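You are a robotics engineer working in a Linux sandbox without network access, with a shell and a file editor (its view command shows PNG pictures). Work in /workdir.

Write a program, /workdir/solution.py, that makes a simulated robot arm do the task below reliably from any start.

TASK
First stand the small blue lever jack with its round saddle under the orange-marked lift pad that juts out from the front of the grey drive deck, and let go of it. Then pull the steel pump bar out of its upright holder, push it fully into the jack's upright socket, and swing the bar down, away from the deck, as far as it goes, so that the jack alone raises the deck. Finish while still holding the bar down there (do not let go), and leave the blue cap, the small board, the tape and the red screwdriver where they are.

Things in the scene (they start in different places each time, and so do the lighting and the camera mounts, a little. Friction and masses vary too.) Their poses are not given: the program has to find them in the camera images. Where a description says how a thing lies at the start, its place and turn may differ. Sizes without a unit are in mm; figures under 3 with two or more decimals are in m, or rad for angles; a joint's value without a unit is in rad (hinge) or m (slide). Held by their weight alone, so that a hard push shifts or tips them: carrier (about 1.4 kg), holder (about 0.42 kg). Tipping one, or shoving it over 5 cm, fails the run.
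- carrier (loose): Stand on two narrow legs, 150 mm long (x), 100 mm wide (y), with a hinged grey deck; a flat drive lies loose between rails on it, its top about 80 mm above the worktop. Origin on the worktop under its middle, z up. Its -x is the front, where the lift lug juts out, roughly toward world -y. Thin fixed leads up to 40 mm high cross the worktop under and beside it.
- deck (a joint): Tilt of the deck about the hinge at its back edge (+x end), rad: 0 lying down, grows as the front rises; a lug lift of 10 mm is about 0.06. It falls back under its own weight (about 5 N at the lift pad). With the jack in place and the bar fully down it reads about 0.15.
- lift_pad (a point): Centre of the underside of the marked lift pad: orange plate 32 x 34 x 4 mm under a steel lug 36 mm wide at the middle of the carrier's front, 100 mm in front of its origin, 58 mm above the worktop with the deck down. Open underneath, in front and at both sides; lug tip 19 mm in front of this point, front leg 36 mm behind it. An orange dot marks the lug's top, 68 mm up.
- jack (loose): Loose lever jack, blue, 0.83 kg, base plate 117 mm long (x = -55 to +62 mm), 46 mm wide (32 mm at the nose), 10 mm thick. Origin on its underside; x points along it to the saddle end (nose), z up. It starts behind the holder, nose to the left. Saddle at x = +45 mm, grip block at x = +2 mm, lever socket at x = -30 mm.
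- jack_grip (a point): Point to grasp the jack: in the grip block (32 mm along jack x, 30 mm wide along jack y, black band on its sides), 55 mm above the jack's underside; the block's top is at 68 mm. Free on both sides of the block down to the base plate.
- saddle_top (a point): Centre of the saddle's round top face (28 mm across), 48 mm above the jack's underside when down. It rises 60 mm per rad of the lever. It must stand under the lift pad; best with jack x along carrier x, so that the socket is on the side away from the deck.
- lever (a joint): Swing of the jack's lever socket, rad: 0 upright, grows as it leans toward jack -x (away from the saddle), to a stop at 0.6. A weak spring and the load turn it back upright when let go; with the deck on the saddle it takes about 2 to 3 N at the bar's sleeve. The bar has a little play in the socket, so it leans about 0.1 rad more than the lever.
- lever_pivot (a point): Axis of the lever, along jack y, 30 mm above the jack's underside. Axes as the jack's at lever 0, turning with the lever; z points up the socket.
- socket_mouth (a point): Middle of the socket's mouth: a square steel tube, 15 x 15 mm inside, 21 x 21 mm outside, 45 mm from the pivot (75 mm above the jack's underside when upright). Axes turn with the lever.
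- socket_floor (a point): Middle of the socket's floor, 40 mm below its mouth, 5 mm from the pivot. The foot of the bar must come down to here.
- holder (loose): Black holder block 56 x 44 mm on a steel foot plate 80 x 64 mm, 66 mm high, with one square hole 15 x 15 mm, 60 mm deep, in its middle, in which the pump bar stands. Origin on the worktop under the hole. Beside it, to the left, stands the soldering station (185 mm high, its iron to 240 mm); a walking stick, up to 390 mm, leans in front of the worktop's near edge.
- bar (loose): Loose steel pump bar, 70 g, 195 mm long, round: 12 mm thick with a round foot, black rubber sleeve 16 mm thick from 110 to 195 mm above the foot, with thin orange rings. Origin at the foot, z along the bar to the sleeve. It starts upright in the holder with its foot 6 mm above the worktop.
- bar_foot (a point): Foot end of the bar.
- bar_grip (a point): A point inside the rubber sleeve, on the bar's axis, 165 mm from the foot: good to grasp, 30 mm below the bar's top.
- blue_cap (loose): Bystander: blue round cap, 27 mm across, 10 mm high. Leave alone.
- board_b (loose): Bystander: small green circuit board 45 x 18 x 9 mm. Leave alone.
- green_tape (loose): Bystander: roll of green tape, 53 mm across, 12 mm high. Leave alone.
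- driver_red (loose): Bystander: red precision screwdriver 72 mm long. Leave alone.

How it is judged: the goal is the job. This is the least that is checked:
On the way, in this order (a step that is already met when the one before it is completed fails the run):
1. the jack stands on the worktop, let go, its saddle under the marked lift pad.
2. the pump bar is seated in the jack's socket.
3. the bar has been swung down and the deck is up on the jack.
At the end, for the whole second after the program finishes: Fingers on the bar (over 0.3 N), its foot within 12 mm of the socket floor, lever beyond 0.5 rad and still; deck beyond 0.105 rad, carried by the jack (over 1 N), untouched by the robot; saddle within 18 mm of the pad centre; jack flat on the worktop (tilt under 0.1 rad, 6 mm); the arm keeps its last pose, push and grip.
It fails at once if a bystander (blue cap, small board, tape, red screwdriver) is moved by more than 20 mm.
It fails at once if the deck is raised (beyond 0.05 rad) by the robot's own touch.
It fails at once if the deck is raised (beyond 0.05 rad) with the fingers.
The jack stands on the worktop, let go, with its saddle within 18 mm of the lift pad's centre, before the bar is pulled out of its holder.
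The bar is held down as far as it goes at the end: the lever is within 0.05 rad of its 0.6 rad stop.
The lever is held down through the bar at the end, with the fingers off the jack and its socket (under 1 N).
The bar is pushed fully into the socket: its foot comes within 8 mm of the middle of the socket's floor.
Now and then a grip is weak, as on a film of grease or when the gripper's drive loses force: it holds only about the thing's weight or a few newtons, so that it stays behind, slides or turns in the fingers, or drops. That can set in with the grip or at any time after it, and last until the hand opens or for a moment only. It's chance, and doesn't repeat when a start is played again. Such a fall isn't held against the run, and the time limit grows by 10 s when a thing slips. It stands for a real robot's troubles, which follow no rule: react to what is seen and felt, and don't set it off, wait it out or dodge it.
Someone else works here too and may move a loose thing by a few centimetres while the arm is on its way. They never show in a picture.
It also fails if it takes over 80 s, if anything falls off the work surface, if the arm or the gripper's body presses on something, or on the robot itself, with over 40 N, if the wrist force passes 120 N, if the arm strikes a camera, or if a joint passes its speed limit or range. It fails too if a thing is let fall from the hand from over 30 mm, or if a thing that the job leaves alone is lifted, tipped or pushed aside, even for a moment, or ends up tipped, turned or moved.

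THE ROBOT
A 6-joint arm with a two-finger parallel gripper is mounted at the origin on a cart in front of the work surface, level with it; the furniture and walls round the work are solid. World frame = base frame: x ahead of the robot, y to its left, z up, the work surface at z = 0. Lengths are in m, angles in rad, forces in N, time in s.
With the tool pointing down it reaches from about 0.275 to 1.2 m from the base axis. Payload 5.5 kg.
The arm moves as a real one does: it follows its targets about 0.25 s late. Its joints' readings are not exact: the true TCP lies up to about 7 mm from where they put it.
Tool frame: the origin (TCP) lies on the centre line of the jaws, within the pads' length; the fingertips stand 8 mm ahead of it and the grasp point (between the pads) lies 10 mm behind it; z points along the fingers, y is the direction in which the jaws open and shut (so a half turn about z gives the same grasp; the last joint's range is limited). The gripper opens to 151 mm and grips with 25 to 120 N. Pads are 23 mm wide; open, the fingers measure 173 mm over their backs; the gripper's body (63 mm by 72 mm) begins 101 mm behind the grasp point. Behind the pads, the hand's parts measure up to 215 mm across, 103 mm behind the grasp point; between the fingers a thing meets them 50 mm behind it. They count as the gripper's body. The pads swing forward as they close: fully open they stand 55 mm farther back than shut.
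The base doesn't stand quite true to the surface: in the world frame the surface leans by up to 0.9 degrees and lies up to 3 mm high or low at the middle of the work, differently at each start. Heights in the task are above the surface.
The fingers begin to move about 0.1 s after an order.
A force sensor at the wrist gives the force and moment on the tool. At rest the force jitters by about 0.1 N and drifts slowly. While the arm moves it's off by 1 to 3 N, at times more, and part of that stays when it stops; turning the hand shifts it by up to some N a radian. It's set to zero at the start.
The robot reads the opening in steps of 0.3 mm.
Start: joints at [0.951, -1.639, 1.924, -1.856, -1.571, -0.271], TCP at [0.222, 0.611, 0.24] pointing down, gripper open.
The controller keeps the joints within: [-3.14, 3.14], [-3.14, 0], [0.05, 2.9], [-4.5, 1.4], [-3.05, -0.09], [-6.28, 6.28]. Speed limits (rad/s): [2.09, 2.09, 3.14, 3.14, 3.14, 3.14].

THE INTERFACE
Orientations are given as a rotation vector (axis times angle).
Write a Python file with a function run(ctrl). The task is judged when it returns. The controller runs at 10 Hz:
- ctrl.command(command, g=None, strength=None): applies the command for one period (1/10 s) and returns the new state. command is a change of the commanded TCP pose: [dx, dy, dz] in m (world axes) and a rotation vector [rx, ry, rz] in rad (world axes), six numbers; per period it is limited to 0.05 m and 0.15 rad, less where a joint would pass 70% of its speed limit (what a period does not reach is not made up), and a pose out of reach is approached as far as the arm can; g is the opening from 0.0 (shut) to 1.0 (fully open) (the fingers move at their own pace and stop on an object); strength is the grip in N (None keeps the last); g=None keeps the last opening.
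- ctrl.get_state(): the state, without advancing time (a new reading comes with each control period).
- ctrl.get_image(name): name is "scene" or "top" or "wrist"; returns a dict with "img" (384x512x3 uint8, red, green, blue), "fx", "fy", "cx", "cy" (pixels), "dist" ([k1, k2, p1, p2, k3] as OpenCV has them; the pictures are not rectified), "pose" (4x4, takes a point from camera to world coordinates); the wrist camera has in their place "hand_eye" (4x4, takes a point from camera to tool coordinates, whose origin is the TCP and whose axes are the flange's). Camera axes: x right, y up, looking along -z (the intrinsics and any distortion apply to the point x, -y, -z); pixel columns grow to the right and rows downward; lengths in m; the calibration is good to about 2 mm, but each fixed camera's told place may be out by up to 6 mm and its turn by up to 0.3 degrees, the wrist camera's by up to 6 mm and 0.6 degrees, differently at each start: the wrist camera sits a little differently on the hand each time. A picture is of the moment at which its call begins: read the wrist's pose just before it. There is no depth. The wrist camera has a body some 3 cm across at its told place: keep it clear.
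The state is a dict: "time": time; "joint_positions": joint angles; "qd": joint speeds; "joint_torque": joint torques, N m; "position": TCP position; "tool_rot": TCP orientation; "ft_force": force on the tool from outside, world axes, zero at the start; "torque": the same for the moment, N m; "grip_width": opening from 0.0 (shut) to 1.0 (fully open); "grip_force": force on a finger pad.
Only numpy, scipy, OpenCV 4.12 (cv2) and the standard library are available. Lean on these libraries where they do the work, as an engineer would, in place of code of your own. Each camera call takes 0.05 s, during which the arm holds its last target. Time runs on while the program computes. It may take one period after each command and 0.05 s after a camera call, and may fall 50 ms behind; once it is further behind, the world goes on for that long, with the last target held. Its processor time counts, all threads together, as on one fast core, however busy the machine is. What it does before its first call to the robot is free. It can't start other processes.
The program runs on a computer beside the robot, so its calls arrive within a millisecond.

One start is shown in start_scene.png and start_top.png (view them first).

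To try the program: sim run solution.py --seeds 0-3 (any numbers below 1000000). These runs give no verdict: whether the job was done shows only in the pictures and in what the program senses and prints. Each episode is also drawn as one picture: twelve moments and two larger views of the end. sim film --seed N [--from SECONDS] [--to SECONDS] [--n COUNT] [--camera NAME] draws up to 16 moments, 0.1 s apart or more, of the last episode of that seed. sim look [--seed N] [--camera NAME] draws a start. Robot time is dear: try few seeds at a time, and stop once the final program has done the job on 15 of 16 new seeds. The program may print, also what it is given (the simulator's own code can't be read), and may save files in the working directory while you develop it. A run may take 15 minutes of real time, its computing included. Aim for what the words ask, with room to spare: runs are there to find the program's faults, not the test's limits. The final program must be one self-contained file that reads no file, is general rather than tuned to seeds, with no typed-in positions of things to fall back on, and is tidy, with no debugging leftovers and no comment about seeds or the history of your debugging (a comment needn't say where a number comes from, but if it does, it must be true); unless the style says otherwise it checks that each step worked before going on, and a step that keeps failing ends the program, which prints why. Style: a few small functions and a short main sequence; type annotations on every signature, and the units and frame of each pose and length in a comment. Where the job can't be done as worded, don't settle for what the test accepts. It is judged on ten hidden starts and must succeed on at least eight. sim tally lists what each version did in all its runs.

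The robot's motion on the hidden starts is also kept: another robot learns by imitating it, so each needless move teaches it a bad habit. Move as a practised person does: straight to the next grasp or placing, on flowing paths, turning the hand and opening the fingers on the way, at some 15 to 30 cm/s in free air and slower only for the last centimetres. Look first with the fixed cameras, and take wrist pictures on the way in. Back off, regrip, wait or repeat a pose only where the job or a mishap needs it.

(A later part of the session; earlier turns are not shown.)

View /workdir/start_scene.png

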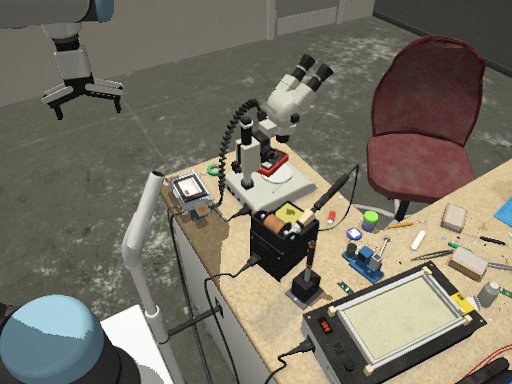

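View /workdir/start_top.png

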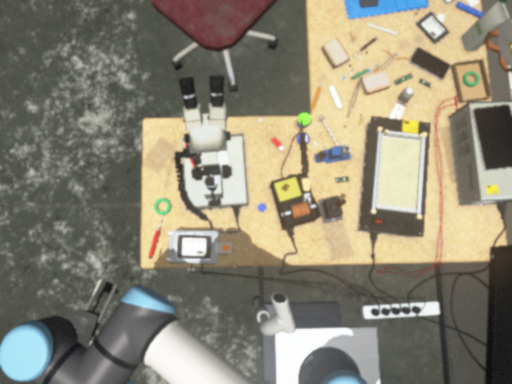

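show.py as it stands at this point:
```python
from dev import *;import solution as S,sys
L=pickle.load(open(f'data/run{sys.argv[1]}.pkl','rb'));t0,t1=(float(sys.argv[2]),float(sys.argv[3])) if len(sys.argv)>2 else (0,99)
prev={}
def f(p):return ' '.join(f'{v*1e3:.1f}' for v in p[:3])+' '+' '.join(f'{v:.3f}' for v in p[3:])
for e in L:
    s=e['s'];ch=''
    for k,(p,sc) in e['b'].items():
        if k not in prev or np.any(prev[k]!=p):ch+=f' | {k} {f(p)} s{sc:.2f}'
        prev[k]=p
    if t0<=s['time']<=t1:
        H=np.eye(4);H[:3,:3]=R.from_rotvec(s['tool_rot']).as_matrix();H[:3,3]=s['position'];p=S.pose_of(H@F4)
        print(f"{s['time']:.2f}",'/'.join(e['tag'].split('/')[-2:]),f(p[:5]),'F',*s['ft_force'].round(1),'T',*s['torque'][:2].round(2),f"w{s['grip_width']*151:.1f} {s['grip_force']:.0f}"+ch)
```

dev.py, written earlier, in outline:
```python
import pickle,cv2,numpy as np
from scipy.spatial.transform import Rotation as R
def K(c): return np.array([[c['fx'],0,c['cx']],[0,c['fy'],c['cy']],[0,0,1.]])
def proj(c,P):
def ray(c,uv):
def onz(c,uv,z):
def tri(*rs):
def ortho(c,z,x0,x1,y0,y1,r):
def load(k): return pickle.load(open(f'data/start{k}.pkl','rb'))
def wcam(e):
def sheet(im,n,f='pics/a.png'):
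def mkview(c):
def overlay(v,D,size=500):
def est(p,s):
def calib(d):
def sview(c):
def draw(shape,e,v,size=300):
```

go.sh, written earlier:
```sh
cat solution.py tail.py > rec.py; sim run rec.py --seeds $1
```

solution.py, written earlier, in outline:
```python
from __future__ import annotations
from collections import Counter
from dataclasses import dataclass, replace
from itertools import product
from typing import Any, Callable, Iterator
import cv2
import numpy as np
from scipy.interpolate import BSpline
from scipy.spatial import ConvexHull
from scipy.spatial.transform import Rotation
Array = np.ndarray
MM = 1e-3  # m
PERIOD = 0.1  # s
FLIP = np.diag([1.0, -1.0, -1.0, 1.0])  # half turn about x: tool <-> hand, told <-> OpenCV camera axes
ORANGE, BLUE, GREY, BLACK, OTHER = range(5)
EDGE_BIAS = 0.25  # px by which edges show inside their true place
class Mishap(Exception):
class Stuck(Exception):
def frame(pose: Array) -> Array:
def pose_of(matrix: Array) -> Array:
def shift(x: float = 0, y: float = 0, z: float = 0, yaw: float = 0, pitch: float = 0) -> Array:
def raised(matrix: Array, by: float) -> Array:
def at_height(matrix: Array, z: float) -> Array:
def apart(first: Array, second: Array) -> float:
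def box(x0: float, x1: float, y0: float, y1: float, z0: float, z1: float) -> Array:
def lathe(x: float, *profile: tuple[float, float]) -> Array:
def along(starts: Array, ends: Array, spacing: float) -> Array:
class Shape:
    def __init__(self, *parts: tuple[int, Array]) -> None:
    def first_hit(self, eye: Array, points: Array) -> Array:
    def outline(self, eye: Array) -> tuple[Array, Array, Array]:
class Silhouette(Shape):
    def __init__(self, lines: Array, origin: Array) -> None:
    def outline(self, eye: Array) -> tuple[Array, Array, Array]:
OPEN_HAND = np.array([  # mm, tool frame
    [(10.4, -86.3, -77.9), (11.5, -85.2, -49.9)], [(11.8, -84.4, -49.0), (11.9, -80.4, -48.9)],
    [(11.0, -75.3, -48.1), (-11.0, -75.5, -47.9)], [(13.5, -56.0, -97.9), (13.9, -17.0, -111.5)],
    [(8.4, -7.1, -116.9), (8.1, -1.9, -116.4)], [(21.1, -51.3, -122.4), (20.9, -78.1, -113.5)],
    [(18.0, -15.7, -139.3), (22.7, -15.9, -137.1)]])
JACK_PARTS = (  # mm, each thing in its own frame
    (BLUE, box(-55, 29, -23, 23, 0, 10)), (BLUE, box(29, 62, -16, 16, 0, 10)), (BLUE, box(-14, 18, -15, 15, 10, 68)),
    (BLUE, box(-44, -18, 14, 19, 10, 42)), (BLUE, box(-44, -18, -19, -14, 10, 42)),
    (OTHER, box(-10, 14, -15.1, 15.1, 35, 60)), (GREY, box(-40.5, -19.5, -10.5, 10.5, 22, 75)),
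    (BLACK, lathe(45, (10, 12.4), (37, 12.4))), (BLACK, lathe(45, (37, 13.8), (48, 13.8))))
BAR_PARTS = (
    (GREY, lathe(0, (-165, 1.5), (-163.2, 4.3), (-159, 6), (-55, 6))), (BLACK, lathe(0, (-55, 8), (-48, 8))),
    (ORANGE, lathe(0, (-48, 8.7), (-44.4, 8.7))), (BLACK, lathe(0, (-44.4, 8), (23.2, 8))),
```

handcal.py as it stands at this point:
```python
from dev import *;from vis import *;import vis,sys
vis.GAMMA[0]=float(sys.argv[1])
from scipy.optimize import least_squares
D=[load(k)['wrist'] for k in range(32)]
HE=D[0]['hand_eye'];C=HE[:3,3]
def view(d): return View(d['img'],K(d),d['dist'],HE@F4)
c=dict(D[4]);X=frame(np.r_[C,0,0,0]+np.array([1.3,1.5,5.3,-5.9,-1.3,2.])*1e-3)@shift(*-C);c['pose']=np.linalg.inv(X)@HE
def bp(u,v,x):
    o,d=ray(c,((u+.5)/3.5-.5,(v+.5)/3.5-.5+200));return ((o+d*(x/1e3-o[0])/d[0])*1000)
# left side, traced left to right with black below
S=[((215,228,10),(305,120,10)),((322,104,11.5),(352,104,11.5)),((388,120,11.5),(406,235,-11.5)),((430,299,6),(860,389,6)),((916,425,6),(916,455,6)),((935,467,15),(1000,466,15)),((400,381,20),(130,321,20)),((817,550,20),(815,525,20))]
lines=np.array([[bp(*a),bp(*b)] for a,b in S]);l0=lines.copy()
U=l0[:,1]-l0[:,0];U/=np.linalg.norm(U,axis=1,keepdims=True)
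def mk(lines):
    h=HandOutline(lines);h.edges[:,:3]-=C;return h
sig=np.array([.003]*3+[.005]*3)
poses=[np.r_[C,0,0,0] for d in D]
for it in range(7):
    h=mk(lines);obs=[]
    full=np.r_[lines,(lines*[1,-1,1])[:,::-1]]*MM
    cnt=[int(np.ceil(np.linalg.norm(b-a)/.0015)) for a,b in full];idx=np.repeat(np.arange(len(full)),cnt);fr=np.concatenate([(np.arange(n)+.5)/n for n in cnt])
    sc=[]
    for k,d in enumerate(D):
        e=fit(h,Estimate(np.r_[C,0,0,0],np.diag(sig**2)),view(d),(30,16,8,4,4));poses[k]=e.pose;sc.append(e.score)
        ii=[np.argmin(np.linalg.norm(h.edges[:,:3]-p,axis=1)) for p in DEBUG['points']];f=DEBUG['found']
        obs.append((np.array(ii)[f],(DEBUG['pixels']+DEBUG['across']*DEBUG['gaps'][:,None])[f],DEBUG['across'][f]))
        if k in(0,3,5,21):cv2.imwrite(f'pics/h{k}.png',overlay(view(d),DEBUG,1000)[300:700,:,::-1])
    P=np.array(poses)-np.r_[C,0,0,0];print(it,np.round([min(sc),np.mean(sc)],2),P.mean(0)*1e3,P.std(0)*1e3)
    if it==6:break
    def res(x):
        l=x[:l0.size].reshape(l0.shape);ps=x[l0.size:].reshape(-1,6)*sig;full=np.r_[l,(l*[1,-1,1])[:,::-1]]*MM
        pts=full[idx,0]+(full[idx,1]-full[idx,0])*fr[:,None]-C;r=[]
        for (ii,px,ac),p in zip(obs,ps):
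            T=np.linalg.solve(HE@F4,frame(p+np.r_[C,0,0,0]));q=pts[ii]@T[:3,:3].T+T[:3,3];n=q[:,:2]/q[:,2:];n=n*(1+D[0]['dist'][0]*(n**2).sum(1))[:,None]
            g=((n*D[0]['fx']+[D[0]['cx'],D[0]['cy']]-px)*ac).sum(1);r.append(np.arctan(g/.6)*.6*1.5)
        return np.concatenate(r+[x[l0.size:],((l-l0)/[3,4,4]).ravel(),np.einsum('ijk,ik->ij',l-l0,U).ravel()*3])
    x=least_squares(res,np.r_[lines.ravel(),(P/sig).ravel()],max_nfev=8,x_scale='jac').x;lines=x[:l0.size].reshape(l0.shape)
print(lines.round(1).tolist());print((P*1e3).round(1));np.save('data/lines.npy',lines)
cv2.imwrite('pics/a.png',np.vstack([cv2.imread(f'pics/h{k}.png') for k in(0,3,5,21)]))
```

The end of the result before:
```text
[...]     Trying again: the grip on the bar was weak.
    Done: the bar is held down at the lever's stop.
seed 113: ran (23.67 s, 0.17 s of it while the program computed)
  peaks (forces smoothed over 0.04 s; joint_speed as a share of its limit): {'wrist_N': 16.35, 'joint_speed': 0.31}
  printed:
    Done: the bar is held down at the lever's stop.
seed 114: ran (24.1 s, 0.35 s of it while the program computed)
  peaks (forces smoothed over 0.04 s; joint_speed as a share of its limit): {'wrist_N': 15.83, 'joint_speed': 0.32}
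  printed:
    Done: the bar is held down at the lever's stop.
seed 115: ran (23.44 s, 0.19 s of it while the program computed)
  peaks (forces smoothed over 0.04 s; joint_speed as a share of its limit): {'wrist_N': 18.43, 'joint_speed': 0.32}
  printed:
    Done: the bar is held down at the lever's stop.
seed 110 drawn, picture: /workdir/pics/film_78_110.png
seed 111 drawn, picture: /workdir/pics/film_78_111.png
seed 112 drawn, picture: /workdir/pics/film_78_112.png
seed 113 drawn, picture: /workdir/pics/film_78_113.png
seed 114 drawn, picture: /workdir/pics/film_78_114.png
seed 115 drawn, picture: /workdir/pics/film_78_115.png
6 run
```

```bash
cd /workdir && sim film --seed 112 --from 14.4 --to 21.9 --n 16 --camera wrist; sh go.sh 112 | tee out.txt; python3 summ.py; k=$(grep -o 'log [0-9]*' out.txt | cut -c5-); python3 show.py $k 13.4 21.5 | cut -c1-200
```

View /workdir/pics/part_3_112.png

```text
picture: /workdir/pics/part_3_112.png
seed 112: ran (24.55 s, 0.25 s of it while the program computed)
  peaks (forces smoothed over 0.04 s; joint_speed as a share of its limit): {'wrist_N': 15.89, 'joint_speed': 0.31}
  printed:
    Done: the bar is held down at the lever's stop.
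    log 55827
seed 112 drawn, picture: /workdir/pics/film_79_112.png
1 run
55827 q1min -0.304 jack mv1 z2.7 s0.70 pad mv6 z-3.3 s0.77 | setF 14 z-2.5 | miss 0.0 floor 2.4 F17 lat1.2 held -0.677 s0.88 | lean 0.800 F[-0.6 -0.6  5.5]
13.45 reach_bar/glide 487.2 104.3 266.2 1.450 0.478 F 0.4 0.7 0.9 T 1.43 -0.2 w50.0 0
13.55 reach_bar/glide 500.4 79.7 262.6 1.449 0.526 F 1.9 0.2 0.8 T 1.55 -0.23 w50.0 0
13.65 reach_bar/glide 512.4 55.6 257.3 1.449 0.570 F 0.5 -2.6 0.5 T 1.64 -0.28 w50.0 0
13.80 reach_bar/glide 524.9 24.3 245.6 1.449 0.619 F 1.1 -1.1 0.6 T 1.81 -0.29 w50.0 0 | bar 527.2 -56.8 168.8 1.450 -0.000 0.000 s0.47
13.90 reach_bar/glide 529.3 6.9 235.7 1.449 0.637 F 1.9 0.1 0.1 T 1.81 -0.29 w50.0 0
14.05 reach_bar/glide 530.8 -14.4 218.1 1.450 0.649 F 0.9 -0.3 0.8 T 1.87 -0.26 w50.0 0 | bar 526.9 -57.9 168.4 1.449 -0.001 -0.000 s0.67
14.15 reach_bar/glide 530.6 -25.1 207.6 1.450 0.652 F 1.2 -1.2 0.8 T 1.88 -0.25 w50.0 0
14.30 reach_bar/glide 529.4 -37.4 193.8 1.450 0.654 F 1.6 0.0 -0.6 T 1.9 -0.24 w50.0 0 | bar 526.6 -57.7 168.8 1.450 -0.001 -0.000 s0.75
14.40 reach_bar/glide 528.7 -43.1 187.0 1.450 0.655 F -0.1 -1.2 -0.1 T 1.91 -0.24 w50.0 0
14.55 reach_bar/glide 527.7 -50.3 178.2 1.450 0.655 F -0.1 0.1 -0.2 T 1.92 -0.22 w50.0 0 | bar 526.6 -57.9 169.4 1.450 -0.001 -0.000 s0.73
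14.65 reach_bar/glide 527.2 -54.4 173.2 1.450 0.655 F -0.1 -0.0 -0.3 T 1.91 -0.24 w50.0 0
14.85 grip_bar/arrive 526.2 -61.1 164.9 1.450 0.656 F 0.2 -0.8 -0.1 T 1.9 -0.23 w50.0 0 | bar 526.9 -57.5 170.3 1.450 -0.002 -0.001 s0.81
14.95 grip_bar/arrive 526.0 -62.5 163.1 1.450 0.656 F 0.6 -0.6 -0.1 T 1.91 -0.22 w50.0 0
15.05 grip_bar/close 525.9 -63.3 162.2 1.450 0.656 F 0.6 -0.1 0.1 T 1.91 -0.23 w50.0 0
15.15 grip_bar/close 525.9 -63.7 161.8 1.450 0.656 F 0.8 -0.3 0.0 T 1.91 -0.23 w35.8 0
15.25 grip_bar/close 525.9 -63.8 161.6 1.450 0.656 F 0.5 -0.5 0.3 T 1.91 -0.24 w19.6 0
15.35 grip_bar/close 526.1 -64.0 161.8 1.449 0.656 F 0.3 -0.0 4.3 T 1.2 -0.01 w12.3 80
15.50 carry_bar/glide 526.0 -64.0 162.0 1.449 0.656 F 0.6 -0.1 0.9 T 1.85 -0.37 w12.3 80 | held 0.8 -0.5 12.5 -0.000 -0.679 -0.005 s0.69
15.60 carry_bar/glide 525.7 -63.9 164.6 1.450 0.655 F 0.7 0.2 -0.9 T 2.21 -0.5 w12.3 80
15.75 carry_bar/glide 525.9 -64.0 175.9 1.450 0.656 F 0.6 -0.4 -1.9 T 2.17 -0.26 w12.3 80 | held 1.0 -0.5 12.8 -0.000 -0.680 -0.005 s0.70
15.85 carry_bar/glide 525.9 -63.9 188.0 1.450 0.656 F 0.7 -0.4 -2.8 T 2.22 -0.26 w12.3 80
16.00 carry_bar/glide 526.1 -64.0 214.8 1.450 0.656 F 1.3 -0.7 1.0 T 2.08 -0.42 w15.4 11 | held 1.1 -0.5 13.1 -0.000 -0.679 -0.005 s0.78
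16.15 carry_bar/glide 518.7 -64.0 240.2 1.449 0.657 F 1.7 -0.2 1.7 T 1.82 -0.47 w12.3 83 | held 1.0 -0.5 13.2 0.000 -0.680 -0.004 s0.74
16.30 carry_bar/glide 499.4 -64.0 256.2 1.450 0.660 F 1.5 -1.1 -0.3 T 2.04 -0.42 w12.3 82 | held 6.7 -0.4 8.6 0.000 -0.678 0.000 s0.78
16.40 carry_bar/glide 480.9 -63.5 263.7 1.450 0.663 F 2.5 -0.4 -0.5 T 1.94 -0.38 w12.3 82
16.55 carry_bar/glide 449.1 -57.8 270.5 1.449 0.668 F 0.5 -2.2 0.2 T 1.87 -0.19 w12.3 82 | held 6.6 -0.4 8.4 0.000 -0.679 0.000 s0.80
16.65 carry_bar/glide 431.0 -47.4 272.1 1.449 0.670 F 0.3 -2.8 -0.3 T 1.88 -0.16 w12.3 82
16.80 carry_bar/glide 410.1 -22.4 272.8 1.449 0.673 F -1.1 -1.6 -1.6 T 2.03 -0.14 w12.3 82 | held 6.6 -0.4 8.4 0.001 -0.678 0.001 s0.81
16.90 carry_bar/glide 401.3 -2.6 272.9 1.449 0.674 F -0.6 -2.1 -1.1 T 2.01 -0.18 w12.3 82
17.05 carry_bar/glide 393.2 30.9 273.1 1.449 0.675 F -1.8 0.2 -1.7 T 2.1 -0.19 w12.3 82 | held 6.6 -0.4 8.4 0.001 -0.678 0.001 s0.90
17.15 carry_bar/glide 390.3 53.5 273.2 1.449 0.675 F 0.4 -0.6 -1.0 T 2.05 -0.22 w12.3 82
17.30 carry_bar/glide 388.3 88.6 273.4 1.449 0.676 F -0.6 -0.7 -1.2 T 2.14 -0.24 w12.3 82 | held 6.6 -0.4 8.4 0.001 -0.678 0.001 s0.88
17.40 carry_bar/glide 387.6 110.5 273.4 1.449 0.676 F 0.6 -1.6 -0.6 T 2.11 -0.25 w12.3 82
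17.55 carry_bar/glide 387.0 142.2 273.1 1.449 0.677 F 0.3 -0.3 -0.1 T 2.16 -0.26 w12.3 82 | held 6.6 -0.4 8.3 0.001 -0.678 0.001 s0.91
17.65 carry_bar/glide 386.7 160.7 272.7 1.448 0.677 F 0.7 -0.2 -1.3 T 2.15 -0.25 w12.3 82
17.80 carry_bar/glide 386.4 185.4 271.7 1.448 0.677 F 1.3 0.6 -0.5 T 2.19 -0.26 w12.3 82 | held 6.6 -0.4 8.3 0.001 -0.678 0.001 s0.87
17.90 carry_bar/glide 386.1 198.6 270.9 1.448 0.677 F 0.7 -0.6 -0.0 T 2.18 -0.25 w12.3 82
18.05 carry_bar/glide 385.9 214.3 269.3 1.448 0.677 F -0.7 0.8 0.2 T 2.19 -0.26 w12.3 82 | held 6.6 -0.4 8.3 0.001 -0.677 0.001 s0.88
18.15 carry_bar/glide 385.8 221.6 268.0 1.448 0.677 F -0.7 0.1 -1.0 T 2.17 -0.25 w12.3 82
18.30 carry_bar/glide 385.7 228.3 264.1 1.448 0.677 F -0.2 0.2 -0.9 T 2.17 -0.24 w12.3 82 | held 6.6 -0.4 8.3 0.001 -0.677 0.001 s0.89
18.40 carry_bar/glide 385.6 230.4 260.5 1.448 0.677 F 0.3 -0.6 -0.3 T 2.15 -0.25 w12.3 82
18.55 carry_bar/glide 385.5 231.8 253.9 1.448 0.677 F -0.1 -0.6 -0.9 T 2.15 -0.26 w12.3 82 | held 6.6 -0.4 8.3 0.001 -0.677 0.001 s0.88
18.65 insert_bar/arrive 385.5 232.1 249.8 1.448 0.677 F 0.3 -0.8 -0.5 T 2.17 -0.26 w12.3 82
18.75 insert_bar/arrive 385.4 232.2 246.8 1.448 0.677 F 0.4 -0.3 -0.8 T 2.17 -0.26 w12.3 82
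18.85 insert_bar/feel_down 385.5 232.3 245.1 1.448 0.677 F 0.3 -0.2 -0.4 T 2.13 -0.26 w12.3 82
18.95 insert_bar/feel_down 385.5 232.4 243.4 1.448 0.677 F -0.2 -0.1 -0.5 T 2.11 -0.27 w12.3 82
19.05 insert_bar/feel_down 385.5 232.4 241.1 1.448 0.677 F 0.0 0.1 -0.4 T 2.13 -0.26 w12.3 82
19.15 insert_bar/feel_down 385.5 232.4 238.4 1.448 0.677 F 0.5 -0.6 0.0 T 2.14 -0.26 w12.3 82
19.25 insert_bar/feel_down 385.5 232.4 235.7 1.448 0.677 F 0.5 0.2 -0.2 T 2.14 -0.26 w12.3 82
19.35 insert_bar/feel_down 385.5 232.4 232.9 1.448 0.677 F 0.2 -1.0 0.2 T 2.1 -0.26 w12.3 82
19.45 insert_bar/feel_down 385.6 232.5 229.0 1.448 0.677 F -0.7 -0.1 0.1 T 2.1 -0.26 w12.3 82
19.55 insert_bar/feel_down 385.6 232.5 223.7 1.448 0.677 F 0.6 -0.7 -0.9 T 2.13 -0.24 w12.3 82
19.65 insert_bar/feel_down 385.6 232.5 217.6 1.448 0.677 F 0.4 -1.1 -1.0 T 2.15 -0.25 w12.3 82
19.75 insert_bar/arrive 385.5 232.4 211.5 1.448 0.677 F 0.4 -0.5 -1.5 T 2.18 -0.27 w12.3 82
19.85 insert_bar/arrive 385.4 232.4 207.2 1.448 0.677 F 0.4 -0.4 -1.6 T 2.19 -0.26 w12.3 82
19.95 insert_bar/feel_down 385.4 232.4 204.8 1.448 0.677 F 0.1 -0.2 -0.6 T 2.15 -0.27 w12.3 82
20.05 insert_bar/feel_down 385.5 232.4 203.3 1.448 0.677 F 0.0 -0.2 -0.7 T 2.15 -0.26 w12.3 82
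20.15 insert_bar/feel_down 385.5 232.4 202.0 1.448 0.677 F 0.3 -0.0 -0.2 T 2.13 -0.27 w12.3 82
20.25 insert_bar/feel_down 385.5 232.4 200.7 1.448 0.677 F 0.4 -0.4 -0.6 T 2.13 -0.26 w12.3 82
20.35 insert_bar/feel_down 385.5 232.4 199.5 1.448 0.677 F 0.3 -0.3 -0.2 T 2.13 -0.26 w12.3 82
20.45 insert_bar/feel_down 385.6 232.4 198.5 1.448 0.677 F -0.4 -0.3 8.3 T 0.22 0.2 w12.3 84
20.55 insert_bar/feel_down 386.1 232.4 198.0 1.447 0.677 F -1.1 0.3 17.1 T -1.7 0.73 w12.3 85
20.70 swing/glide 386.0 232.3 198.3 1.447 0.676 F -0.3 0.6 10.2 T -0.15 0.3 w12.3 84 | held 6.6 -0.4 8.3 0.001 -0.677 0.001 s0.69
20.80 swing/glide 385.7 230.5 198.4 1.448 0.663 F -0.5 0.9 4.8 T 0.82 0.06 w12.3 83
20.90 swing/glide 385.0 225.9 198.2 1.448 0.632 F 0.3 0.2 -0.3 T 1.55 -0.17 w12.3 83
21.05 swing/glide 383.7 216.1 197.2 1.447 0.567 F 0.4 0.2 -1.1 T 1.98 -0.26 w12.3 83 | held 6.5 -0.4 8.2 0.001 -0.676 0.001 s0.74
21.15 swing/glide 382.9 208.9 196.0 1.447 0.520 F 1.2 2.0 -1.2 T 2.07 -0.36 w12.3 83
21.25 swing/glide 381.8 200.4 194.0 1.447 0.468 F 1.3 -0.8 2.2 T 1.85 -0.49 w12.3 83
21.40 swing/glide 380.1 187.7 190.3 1.446 0.389 F 1.7 0.3 -0.7 T 1.6 -0.48 w12.3 83 | held 6.6 -0.4 8.3 0.001 -0.676 0.001 s0.71
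21.50 swing/glide 379.2 180.1 187.4 1.446 0.340 F 0.9 1.4 1.6 T 1.82 -0.56 w12.3 83
```

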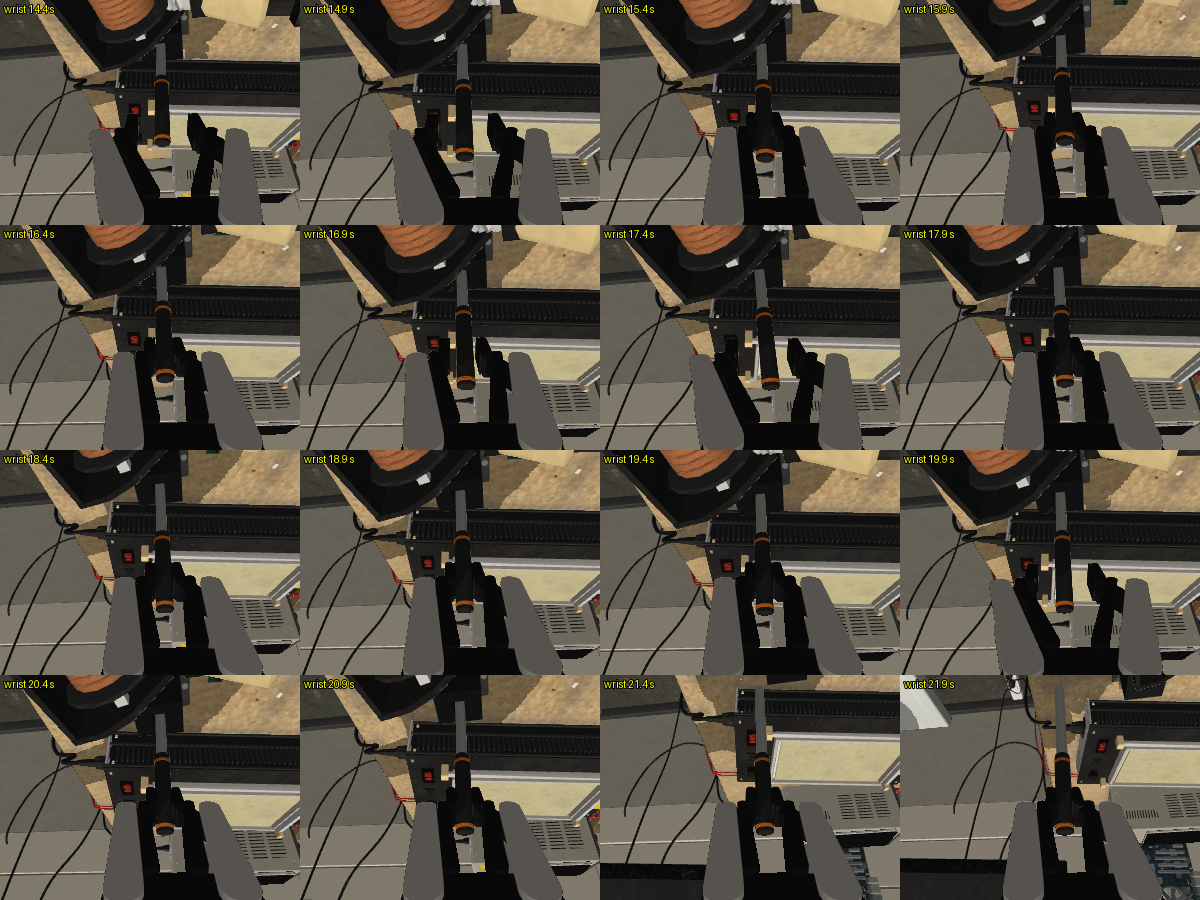

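```bash
cd /workdir && python3 -c "
import cv2,numpy as np
im=cv2.imread('pics/part_3_112.png');o=[]
for k in (2,3,4,7,8,9,10,12,13):
    r,c=divmod(k,4);t=im[r*225+40:r*225+180,c*300+135:c*300+190]
    t=cv2.resize((255*(t/255.)**.7).astype('u1'),None,fx=3.2,fy=5,interpolation=cv2.INTER_CUBIC);cv2.putText(t,'%.1f'%(14.4+k*.5),(5,20),0,.7,(0,255,255),2);o.append(t)
o=np.hstack(o)
for y in(190,575):cv2.line(o,(0,y),(o.shape[1],y),(0,255,0),1)
cv2.imwrite('pics/a.png',o)"
```

View /workdir/pics/a.png

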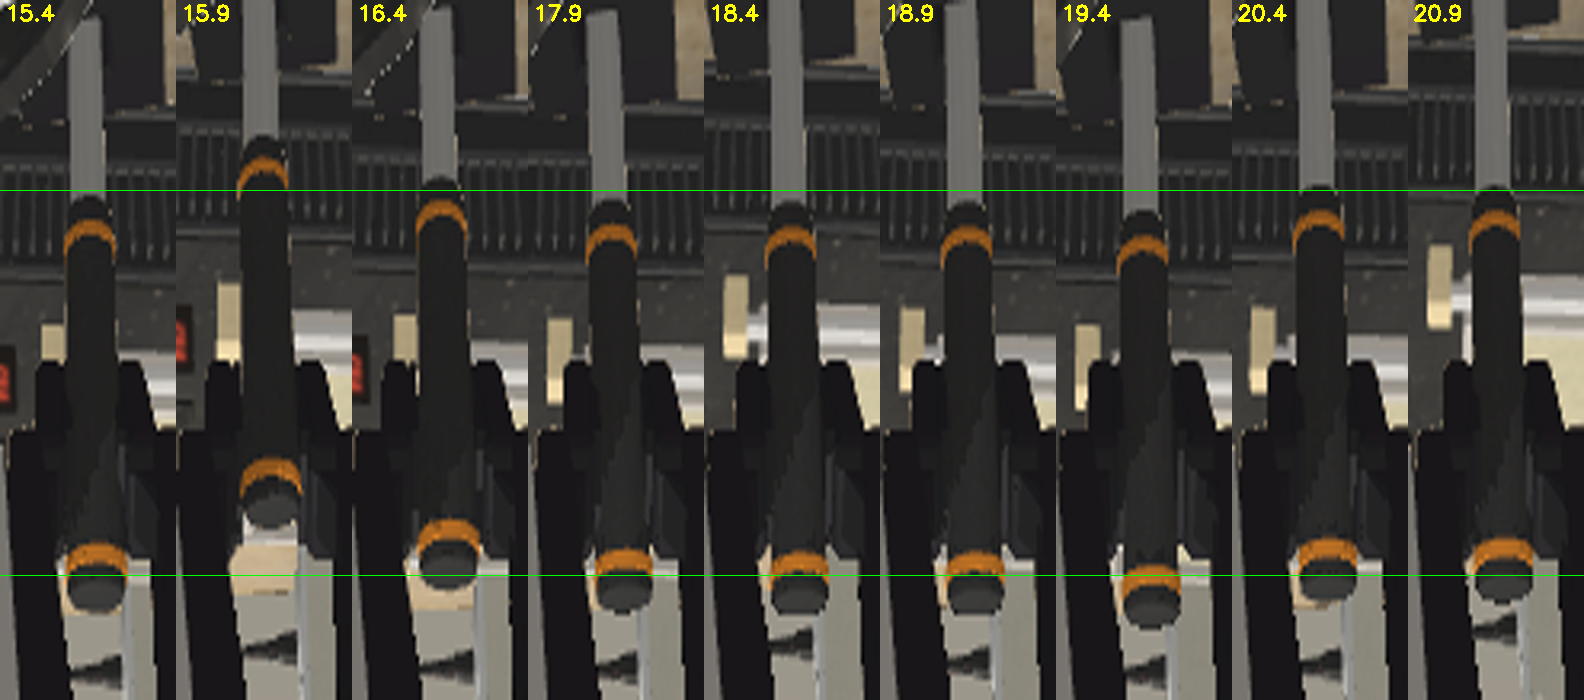

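```bash
cd /workdir && md5sum solution.py; sim run solution.py --seeds 116-120 | tee fin4.txt
```

```text
b5d75edb6744f2035d60ade8a81e8f06  solution.py
seed 116: ran (24.08 s, 0.48 s of it while the program computed)
  peaks (forces smoothed over 0.04 s; joint_speed as a share of its limit): {'wrist_N': 19.86, 'joint_speed': 0.31}
  printed:
    Done: the bar is held down at the lever's stop.
seed 117: ran (24.28 s, 0.33 s of it while the program computed)
  peaks (forces smoothed over 0.04 s; joint_speed as a share of its limit): {'wrist_N': 18.6, 'joint_speed': 0.31}; upsets: ['jack was moved 29 mm at 3.3 s']
  printed:
    Done: the bar is held down at the lever's stop.
seed 118: ran (24.11 s, 0.26 s of it while the program computed)
  peaks (forces smoothed over 0.04 s; joint_speed as a share of its limit): {'wrist_N': 15.91, 'joint_speed': 0.31}; upsets: ['jack was moved 15 mm at 3.4 s']
  printed:
    Done: the bar is held down at the lever's stop.
seed 119: ran (24.1 s, 0.25 s of it while the program computed)
  peaks (forces smoothed over 0.04 s; joint_speed as a share of its limit): {'wrist_N': 22.85, 'joint_speed': 0.3}; upsets: ['jack was moved 27 mm at 3.7 s']
  printed:
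    Done: the bar is held down at the lever's stop.
seed 120: ran (26.62 s, 0.17 s of it while the program computed)
  peaks (forces smoothed over 0.04 s; joint_speed as a share of its limit): {'wrist_N': 17.91, 'joint_speed': 0.3}
  printed:
    Trying again: the bar slipped in the fingers.
    Done: the bar is held down at the lever's stop.
seed 116 drawn, picture: /workdir/pics/film_84_116.png
seed 117 drawn, picture: /workdir/pics/film_84_117.png
seed 118 drawn, picture: /workdir/pics/film_84_118.png
seed 119 drawn, picture: /workdir/pics/film_84_119.png
seed 120 drawn, picture: /workdir/pics/film_84_120.png
5 run
```

```bash
cd /workdir && sim run solution.py --seeds 121-125 | tee fin5.txt
```

```text
seed 121: ran (25.09 s, 0.24 s of it while the program computed)
  peaks (forces smoothed over 0.04 s; joint_speed as a share of its limit): {'wrist_N': 23.7, 'joint_speed': 0.31}; upsets: ['jack was moved 15 mm at 3.7 s']
  printed:
    Done: the bar is held down at the lever's stop.
seed 122: ran (23.71 s, 0.46 s of it while the program computed)
  peaks (forces smoothed over 0.04 s; joint_speed as a share of its limit): {'wrist_N': 19.78, 'joint_speed': 0.3}; upsets: ['jack was moved 25 mm at 3.9 s']
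  printed:
    Done: the bar is held down at the lever's stop.
seed 123: ran (29.53 s, 0.23 s of it while the program computed)
  peaks (forces smoothed over 0.04 s; joint_speed as a share of its limit): {'wrist_N': 59.19, 'joint_speed': 0.31}; upsets: ['jack was moved 18 mm at 2.9 s']
  printed:
    Trying again: the jack slipped out of the fingers.
    Trying again: the grip on the jack was weak.
    Done: the bar is held down at the lever's stop.
seed 124: ran (29.27 s, 0.23 s of it while the program computed)
  peaks (forces smoothed over 0.04 s; joint_speed as a share of its limit): {'wrist_N': 48.4, 'joint_speed': 0.31}
  printed:
    Trying again: the grip on the bar was weak.
    Trying again: the grip on the bar was weak.
    Done: the bar is held down at the lever's stop.
seed 125: ran (27.12 s, 0.28 s of it while the program computed)
  peaks (forces smoothed over 0.04 s; joint_speed as a share of its limit): {'wrist_N': 15.74, 'joint_speed': 0.33}; upsets: ['jack was moved 32 mm at 3.6 s']
  printed:
    Trying again: the grip on the bar was weak.
    Done: the bar is held down at the lever's stop.
seed 121 drawn, picture: /workdir/pics/film_89_121.png
seed 122 drawn, picture: /workdir/pics/film_89_122.png
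seed 123 drawn, picture: /workdir/pics/film_89_123.png
seed 124 drawn, picture: /workdir/pics/film_89_124.png
seed 125 drawn, picture: /workdir/pics/film_89_125.png
5 run
```

```bash
cd /workdir && sim film --seed 123 --from 5 --to 11.75 --n 16 --camera wrist; sim film --seed 124 --from 15 --to 21.75 --n 16 --camera wrist; sim film --seed 125 --from 15 --to 19.5 --n 16 --camera wrist; ls pics/part_*
```

View /workdir/pics/part_4_123.png

View /workdir/pics/part_5_124.png

```text
picture: /workdir/pics/part_4_123.png
picture: /workdir/pics/part_5_124.png
picture: /workdir/pics/part_6_125.png
pics/part_0_28.png
pics/part_1_108.png
pics/part_2_108.png
pics/part_3_112.png
pics/part_4_123.png
pics/part_5_124.png
pics/part_6_125.png
```

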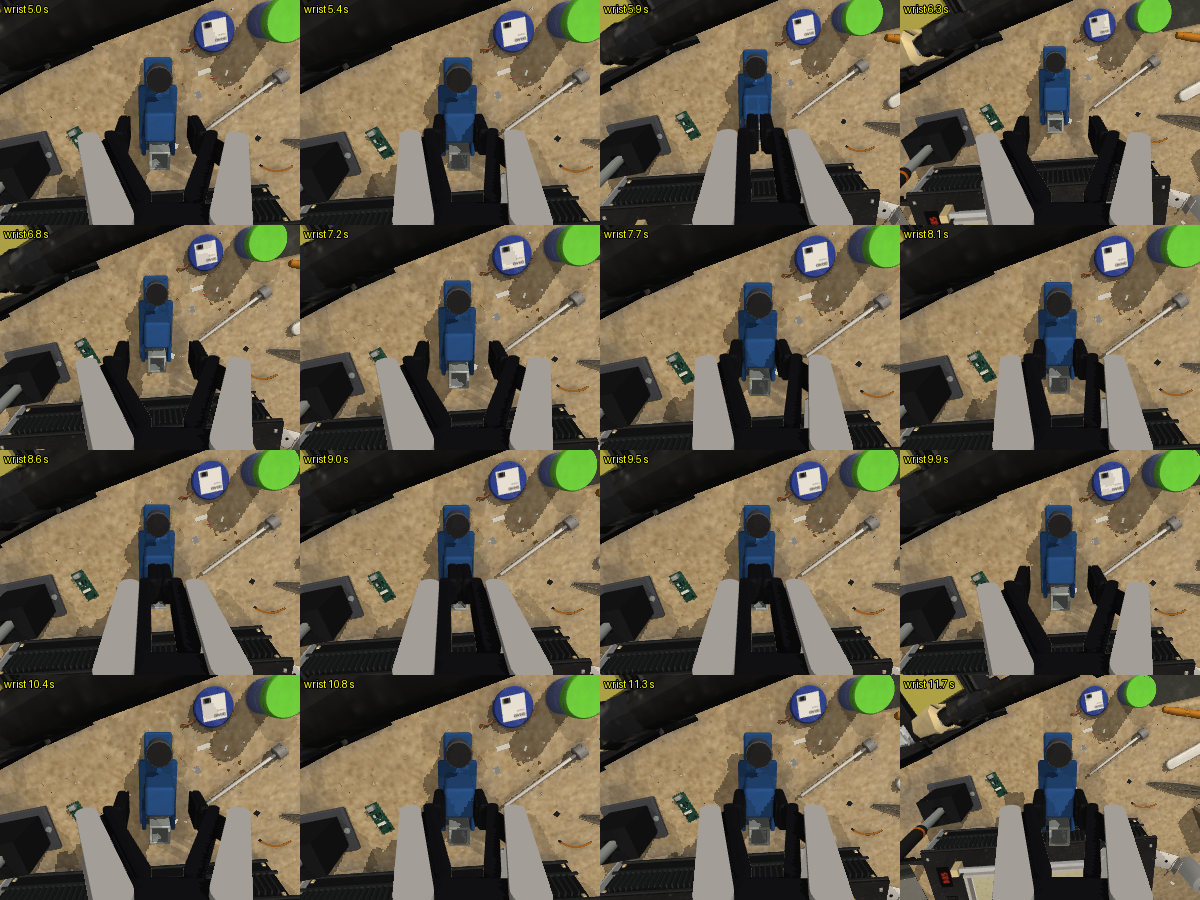

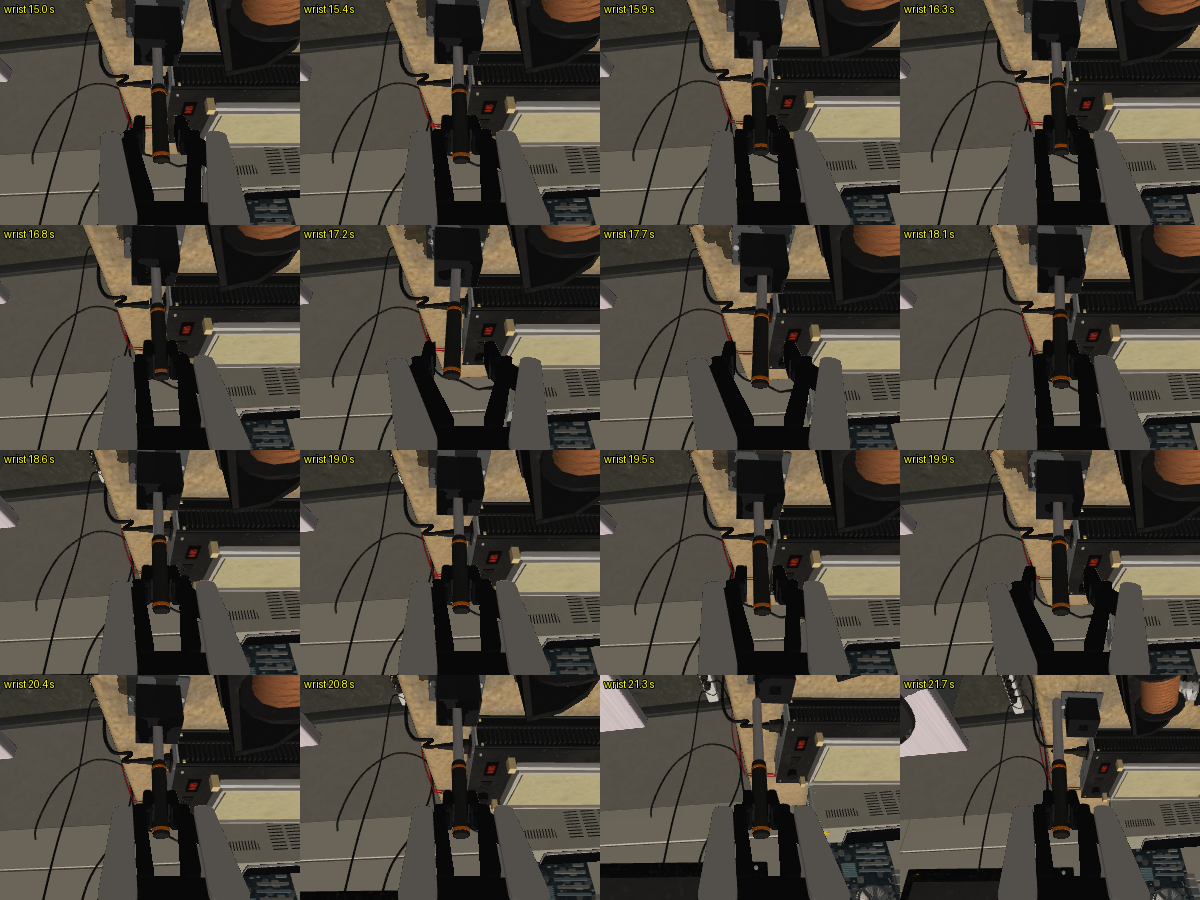

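```bash
cd /workdir && cp solution.py v_110.py; sh go.sh 124 "('carry_bar',2,15.9)" | tee out.txt; k=$(grep -o 'log [0-9]*' out.txt | cut -c5-); python3 show.py $k 14.6 21 | cut -c1-220; cat > t8.py <<E
from dev import *;import solution as S
L=pickle.load(open('data/run$k.pkl','rb'));m=S.wrist_mount(L[0]['wrist'])
for e,n in zip(L,L[1:]):
    if 'wrist' in e and 'carry_bar' in n['tag']:
        v=S.View(e['wrist'],m);h=S.guess(n['b']['held'][0],*[2e-4]*3,.001,.002,.002)
        a=S.fit(S.HELD_BAR,h,v,(5,3));b=S.fit(S.HELD_BAR,S.guess(h.pose,.005,.0005,.005,.001,.05,.005),v,(30,15,6,3));d=b.pose-h.pose
        print(f"t{e['s']['time']:.1f} {a.score:.2f}/{b.score:.2f} x{d[0]*1e3:.0f} z{d[2]*1e3:.0f} p{d[4]:.2f}")
E
python3 t8.py
```

```text
seed 124: ran (26.82 s, 0.17 s of it while the program computed)
  peaks (forces smoothed over 0.04 s; joint_speed as a share of its limit): {'wrist_N': 16.52, 'joint_speed': 0.31}
  printed:
    Trying again: the grip on the bar was weak.
    Done: the bar is held down at the lever's stop.
    log 00952
seed 124 drawn, picture: /workdir/pics/film_90_124.png
1 run
14.62 grip_bar/arrive 440.6 -60.4 168.6 1.452 0.686 F -0.2 0.2 0.4 T 1.97 -0.24 w50.0 0
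14.72 grip_bar/arrive 440.4 -61.9 167.2 1.452 0.686 F -0.3 0.8 -0.5 T 1.96 -0.25 w50.0 0
14.82 grip_bar/close 440.3 -62.7 166.4 1.452 0.686 F -0.2 0.9 -0.1 T 1.97 -0.24 w50.0 0
14.93 grip_bar/close 440.3 -63.0 166.1 1.452 0.686 F -0.0 0.6 -0.0 T 1.98 -0.25 w35.8 0
15.03 grip_bar/close 440.3 -63.2 166.0 1.452 0.686 F -0.1 0.7 0.0 T 1.98 -0.26 w19.6 0
15.12 grip_bar/close 440.6 -63.4 166.2 1.451 0.686 F 0.0 0.9 3.9 T 1.34 -0.21 w12.0 80
15.28 carry_bar/glide 440.5 -63.4 166.4 1.451 0.686 F -0.1 0.7 0.6 T 1.93 -0.35 w12.0 80 | held -0.2 -0.0 9.2 0.000 -0.685 0.000 s0.66
15.38 carry_bar/glide 440.2 -63.3 169.0 1.452 0.686 F -1.0 -0.0 -1.9 T 2.27 -0.28 w12.0 80
15.53 carry_bar/glide 440.3 -63.3 180.3 1.452 0.686 F -0.5 0.5 -1.1 T 2.26 -0.29 w15.9 1 | held -0.3 -0.1 9.0 0.000 -0.685 0.000 s0.69
15.68 put_back/glide 440.7 -63.3 196.8 1.451 0.686 F 0.5 -0.6 0.9 T 1.98 -0.26 w15.9 1 | held -0.5 -0.1 8.9 -0.000 -0.687 0.000 s0.73
15.78 put_back/glide 440.8 -63.3 201.5 1.451 0.686 F -0.4 0.3 1.0 T 2.0 -0.21 w15.9 1
15.88 put_back/glide 440.7 -63.3 198.9 1.451 0.686 F -0.6 -0.1 -0.5 T 2.11 -0.28 w15.9 1
15.97 put_back/glide 440.5 -63.3 193.9 1.451 0.686 F -1.0 -0.2 -0.9 T 2.12 -0.28 w15.9 1
16.07 put_back/glide 440.4 -63.3 188.1 1.452 0.686 F -0.7 0.2 -1.6 T 2.18 -0.28 w15.9 1
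16.18 put_back/glide 440.3 -63.3 182.8 1.452 0.686 F 0.2 0.4 -0.8 T 2.18 -0.28 w15.9 1
16.27 put_back/glide 440.3 -63.4 178.4 1.452 0.686 F 0.2 0.1 -0.7 T 2.17 -0.29 w15.9 1
16.38 put_back/glide 440.3 -63.4 174.8 1.452 0.686 F 0.2 0.0 -0.9 T 2.18 -0.29 w15.9 1
16.48 put_back/arrive 440.2 -63.3 172.3 1.452 0.686 F 0.1 0.1 -0.2 T 2.19 -0.29 w15.9 1
16.57 put_back/feel_down 440.2 -63.3 170.7 1.452 0.686 F -0.1 0.3 0.2 T 2.16 -0.28 w15.9 1
16.68 put_back/feel_down 440.3 -63.3 169.3 1.452 0.686 F -0.4 -0.1 0.1 T 2.15 -0.28 w15.9 1
16.77 put_back/feel_down 440.3 -63.4 167.7 1.452 0.686 F -0.3 -0.0 -0.3 T 2.16 -0.28 w15.9 1
16.88 seat_bar/let_go 440.3 -63.4 165.9 1.452 0.686 F -0.3 0.3 0.4 T 1.88 -0.22 w15.9 1
16.98 seat_bar/let_go 440.3 -63.4 164.7 1.452 0.686 F -0.7 -0.3 0.2 T 2.01 -0.27 w30.2 0
17.07 seat_bar/let_go 440.3 -63.4 164.0 1.452 0.686 F 0.2 0.2 0.4 T 2.0 -0.27 w46.4 0
17.23 reach_bar/glide 440.3 -63.4 163.6 1.452 0.686 F 0.0 0.2 0.2 T 2.01 -0.27 w50.0 0 | bar 440.2 -57.3 172.7 1.452 -0.003 0.001 s0.76
17.43 grip_bar/close 439.8 -63.5 164.4 1.452 0.686 F -0.5 0.2 0.2 T 1.98 -0.25 w50.0 0 | bar 435.4 -55.0 171.9 1.452 -0.003 -0.000 s0.68
17.52 grip_bar/close 439.6 -63.5 164.7 1.452 0.686 F -0.4 0.2 0.1 T 1.99 -0.26 w35.8 0
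17.62 grip_bar/close 439.5 -63.5 164.9 1.452 0.686 F -0.5 0.1 -0.2 T 1.99 -0.25 w19.6 0
17.73 grip_bar/close 439.7 -63.6 165.2 1.451 0.686 F -0.5 0.6 2.8 T 1.51 -0.21 w12.3 80
17.88 carry_bar/glide 439.5 -63.6 165.4 1.451 0.686 F -0.4 0.1 -0.6 T 2.09 -0.32 w12.3 80 | held 1.7 -0.3 10.1 -0.000 -0.681 -0.002 s0.71
17.98 carry_bar/glide 439.2 -63.6 168.1 1.452 0.686 F -0.7 -0.0 -1.9 T 2.26 -0.28 w12.3 80
18.12 carry_bar/glide 439.4 -63.6 179.4 1.452 0.686 F -0.7 -0.1 -2.0 T 2.25 -0.28 w12.3 80 | held 1.7 -0.3 10.1 -0.000 -0.679 -0.002 s0.68
18.23 carry_bar/glide 439.5 -63.6 191.6 1.452 0.686 F -0.6 1.2 -1.9 T 2.3 -0.27 w12.3 80
18.38 carry_bar/glide 440.0 -63.6 218.4 1.452 0.686 F -0.0 1.1 -0.4 T 2.2 -0.34 w12.3 80 | held 1.7 -0.3 10.1 0.000 -0.678 -0.002 s0.76
18.48 carry_bar/glide 437.6 -63.3 238.0 1.452 0.686 F 1.9 0.0 -1.6 T 2.05 -0.53 w12.3 80
18.62 carry_bar/glide 423.0 -60.3 261.1 1.452 0.683 F -0.2 -2.1 1.0 T 1.72 -0.23 w12.3 80 | held 1.6 -0.3 10.0 0.000 -0.681 -0.002 s0.82
18.73 carry_bar/glide 412.6 -49.8 268.5 1.452 0.682 F -0.5 -1.2 1.0 T 1.82 -0.18 w12.3 80
18.88 carry_bar/glide 401.8 -22.8 273.2 1.452 0.680 F 0.2 0.4 -1.8 T 2.01 -0.19 w12.3 80 | held 1.6 -0.3 9.9 0.000 -0.682 -0.001 s0.88
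18.98 carry_bar/glide 397.7 -2.0 274.5 1.453 0.680 F -0.0 0.3 1.0 T 2.01 -0.21 w12.3 80
19.12 carry_bar/glide 394.3 32.5 275.4 1.453 0.680 F -0.8 0.2 -1.7 T 2.1 -0.25 w12.3 80 | held 1.5 -0.3 9.7 0.000 -0.683 -0.001 s0.88
19.23 carry_bar/glide 393.2 55.4 275.7 1.453 0.680 F 0.3 -0.0 -1.4 T 2.08 -0.25 w12.3 80
19.38 carry_bar/glide 392.4 90.3 275.9 1.453 0.681 F 0.4 0.2 -1.6 T 2.13 -0.25 w12.3 80 | held 1.5 -0.3 9.7 0.000 -0.684 -0.001 s0.92
19.48 carry_bar/glide 392.0 111.7 275.9 1.453 0.682 F -1.1 0.2 -0.3 T 2.12 -0.26 w12.3 80
19.62 carry_bar/glide 391.7 142.2 275.5 1.453 0.683 F 0.0 0.9 0.1 T 2.21 -0.28 w12.3 80 | held 1.5 -0.3 9.6 0.000 -0.685 -0.001 s0.92
19.73 carry_bar/glide 391.4 159.6 275.0 1.453 0.683 F 0.2 -1.2 -0.2 T 2.17 -0.26 w12.3 80
19.88 carry_bar/glide 391.1 182.4 273.9 1.453 0.684 F -1.1 -0.4 1.1 T 2.23 -0.29 w12.3 80 | held 1.5 -0.3 9.6 0.000 -0.685 -0.001 s0.92
19.98 carry_bar/glide 390.9 194.1 273.0 1.452 0.685 F -1.3 0.5 -0.0 T 2.19 -0.27 w12.3 80
20.12 carry_bar/glide 390.7 207.8 271.3 1.452 0.685 F -1.9 0.5 -0.9 T 2.19 -0.27 w12.3 80 | held 1.5 -0.3 9.5 0.000 -0.686 -0.001 s0.90
20.23 carry_bar/glide 390.6 213.8 269.4 1.452 0.685 F -0.7 0.7 0.2 T 2.19 -0.26 w12.3 80
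20.38 carry_bar/glide 390.4 218.7 264.4 1.452 0.686 F -0.7 1.1 -0.1 T 2.17 -0.27 w12.3 80 | held 1.5 -0.3 9.5 0.000 -0.686 -0.001 s0.90
20.48 carry_bar/glide 390.4 220.1 260.4 1.452 0.686 F 0.1 0.6 -0.5 T 2.15 -0.27 w12.3 80
20.62 carry_bar/glide 390.4 220.9 253.7 1.452 0.686 F 0.2 1.2 -0.6 T 2.19 -0.28 w12.3 80 | held 1.5 -0.4 9.5 0.000 -0.686 -0.001 s0.90
20.73 insert_bar/arrive 390.3 221.1 250.4 1.452 0.686 F -0.4 0.4 -1.4 T 2.19 -0.26 w12.3 80
20.82 insert_bar/arrive 390.3 221.2 248.4 1.452 0.686 F -0.5 0.1 -1.4 T 2.17 -0.26 w12.3 80
20.93 insert_bar/feel_down 390.3 221.3 247.2 1.452 0.686 F -0.3 -0.1 -0.9 T 2.14 -0.26 w12.3 80
t15.1 0.66/0.68 x-1 z-2 p-0.02
t15.4 0.69/0.70 x-1 z-2 p-0.01
t15.5 0.74/0.74 x-1 z-1 p-0.01
t17.7 0.71/0.70 x0 z1 p0.01
t18.0 0.68/0.67 x0 z1 p0.01
t18.2 0.76/0.77 x0 z0 p0.01
t18.5 0.81/0.85 x-0 z-1 p-0.01
t18.7 0.88/0.89 x-0 z-1 p-0.01
t19.0 0.88/0.88 x-0 z-1 p-0.01
t19.2 0.92/0.91 x-0 z-1 p-0.00
t19.5 0.92/0.92 x-0 z-0 p-0.00
t19.7 0.92/0.92 x-0 z-1 p-0.00
t20.0 0.89/0.91 x-0 z-0 p-0.00
t20.2 0.90/0.90 x-0 z-0 p-0.00
t20.5 0.90/0.89 x-0 z-0 p-0.00
```

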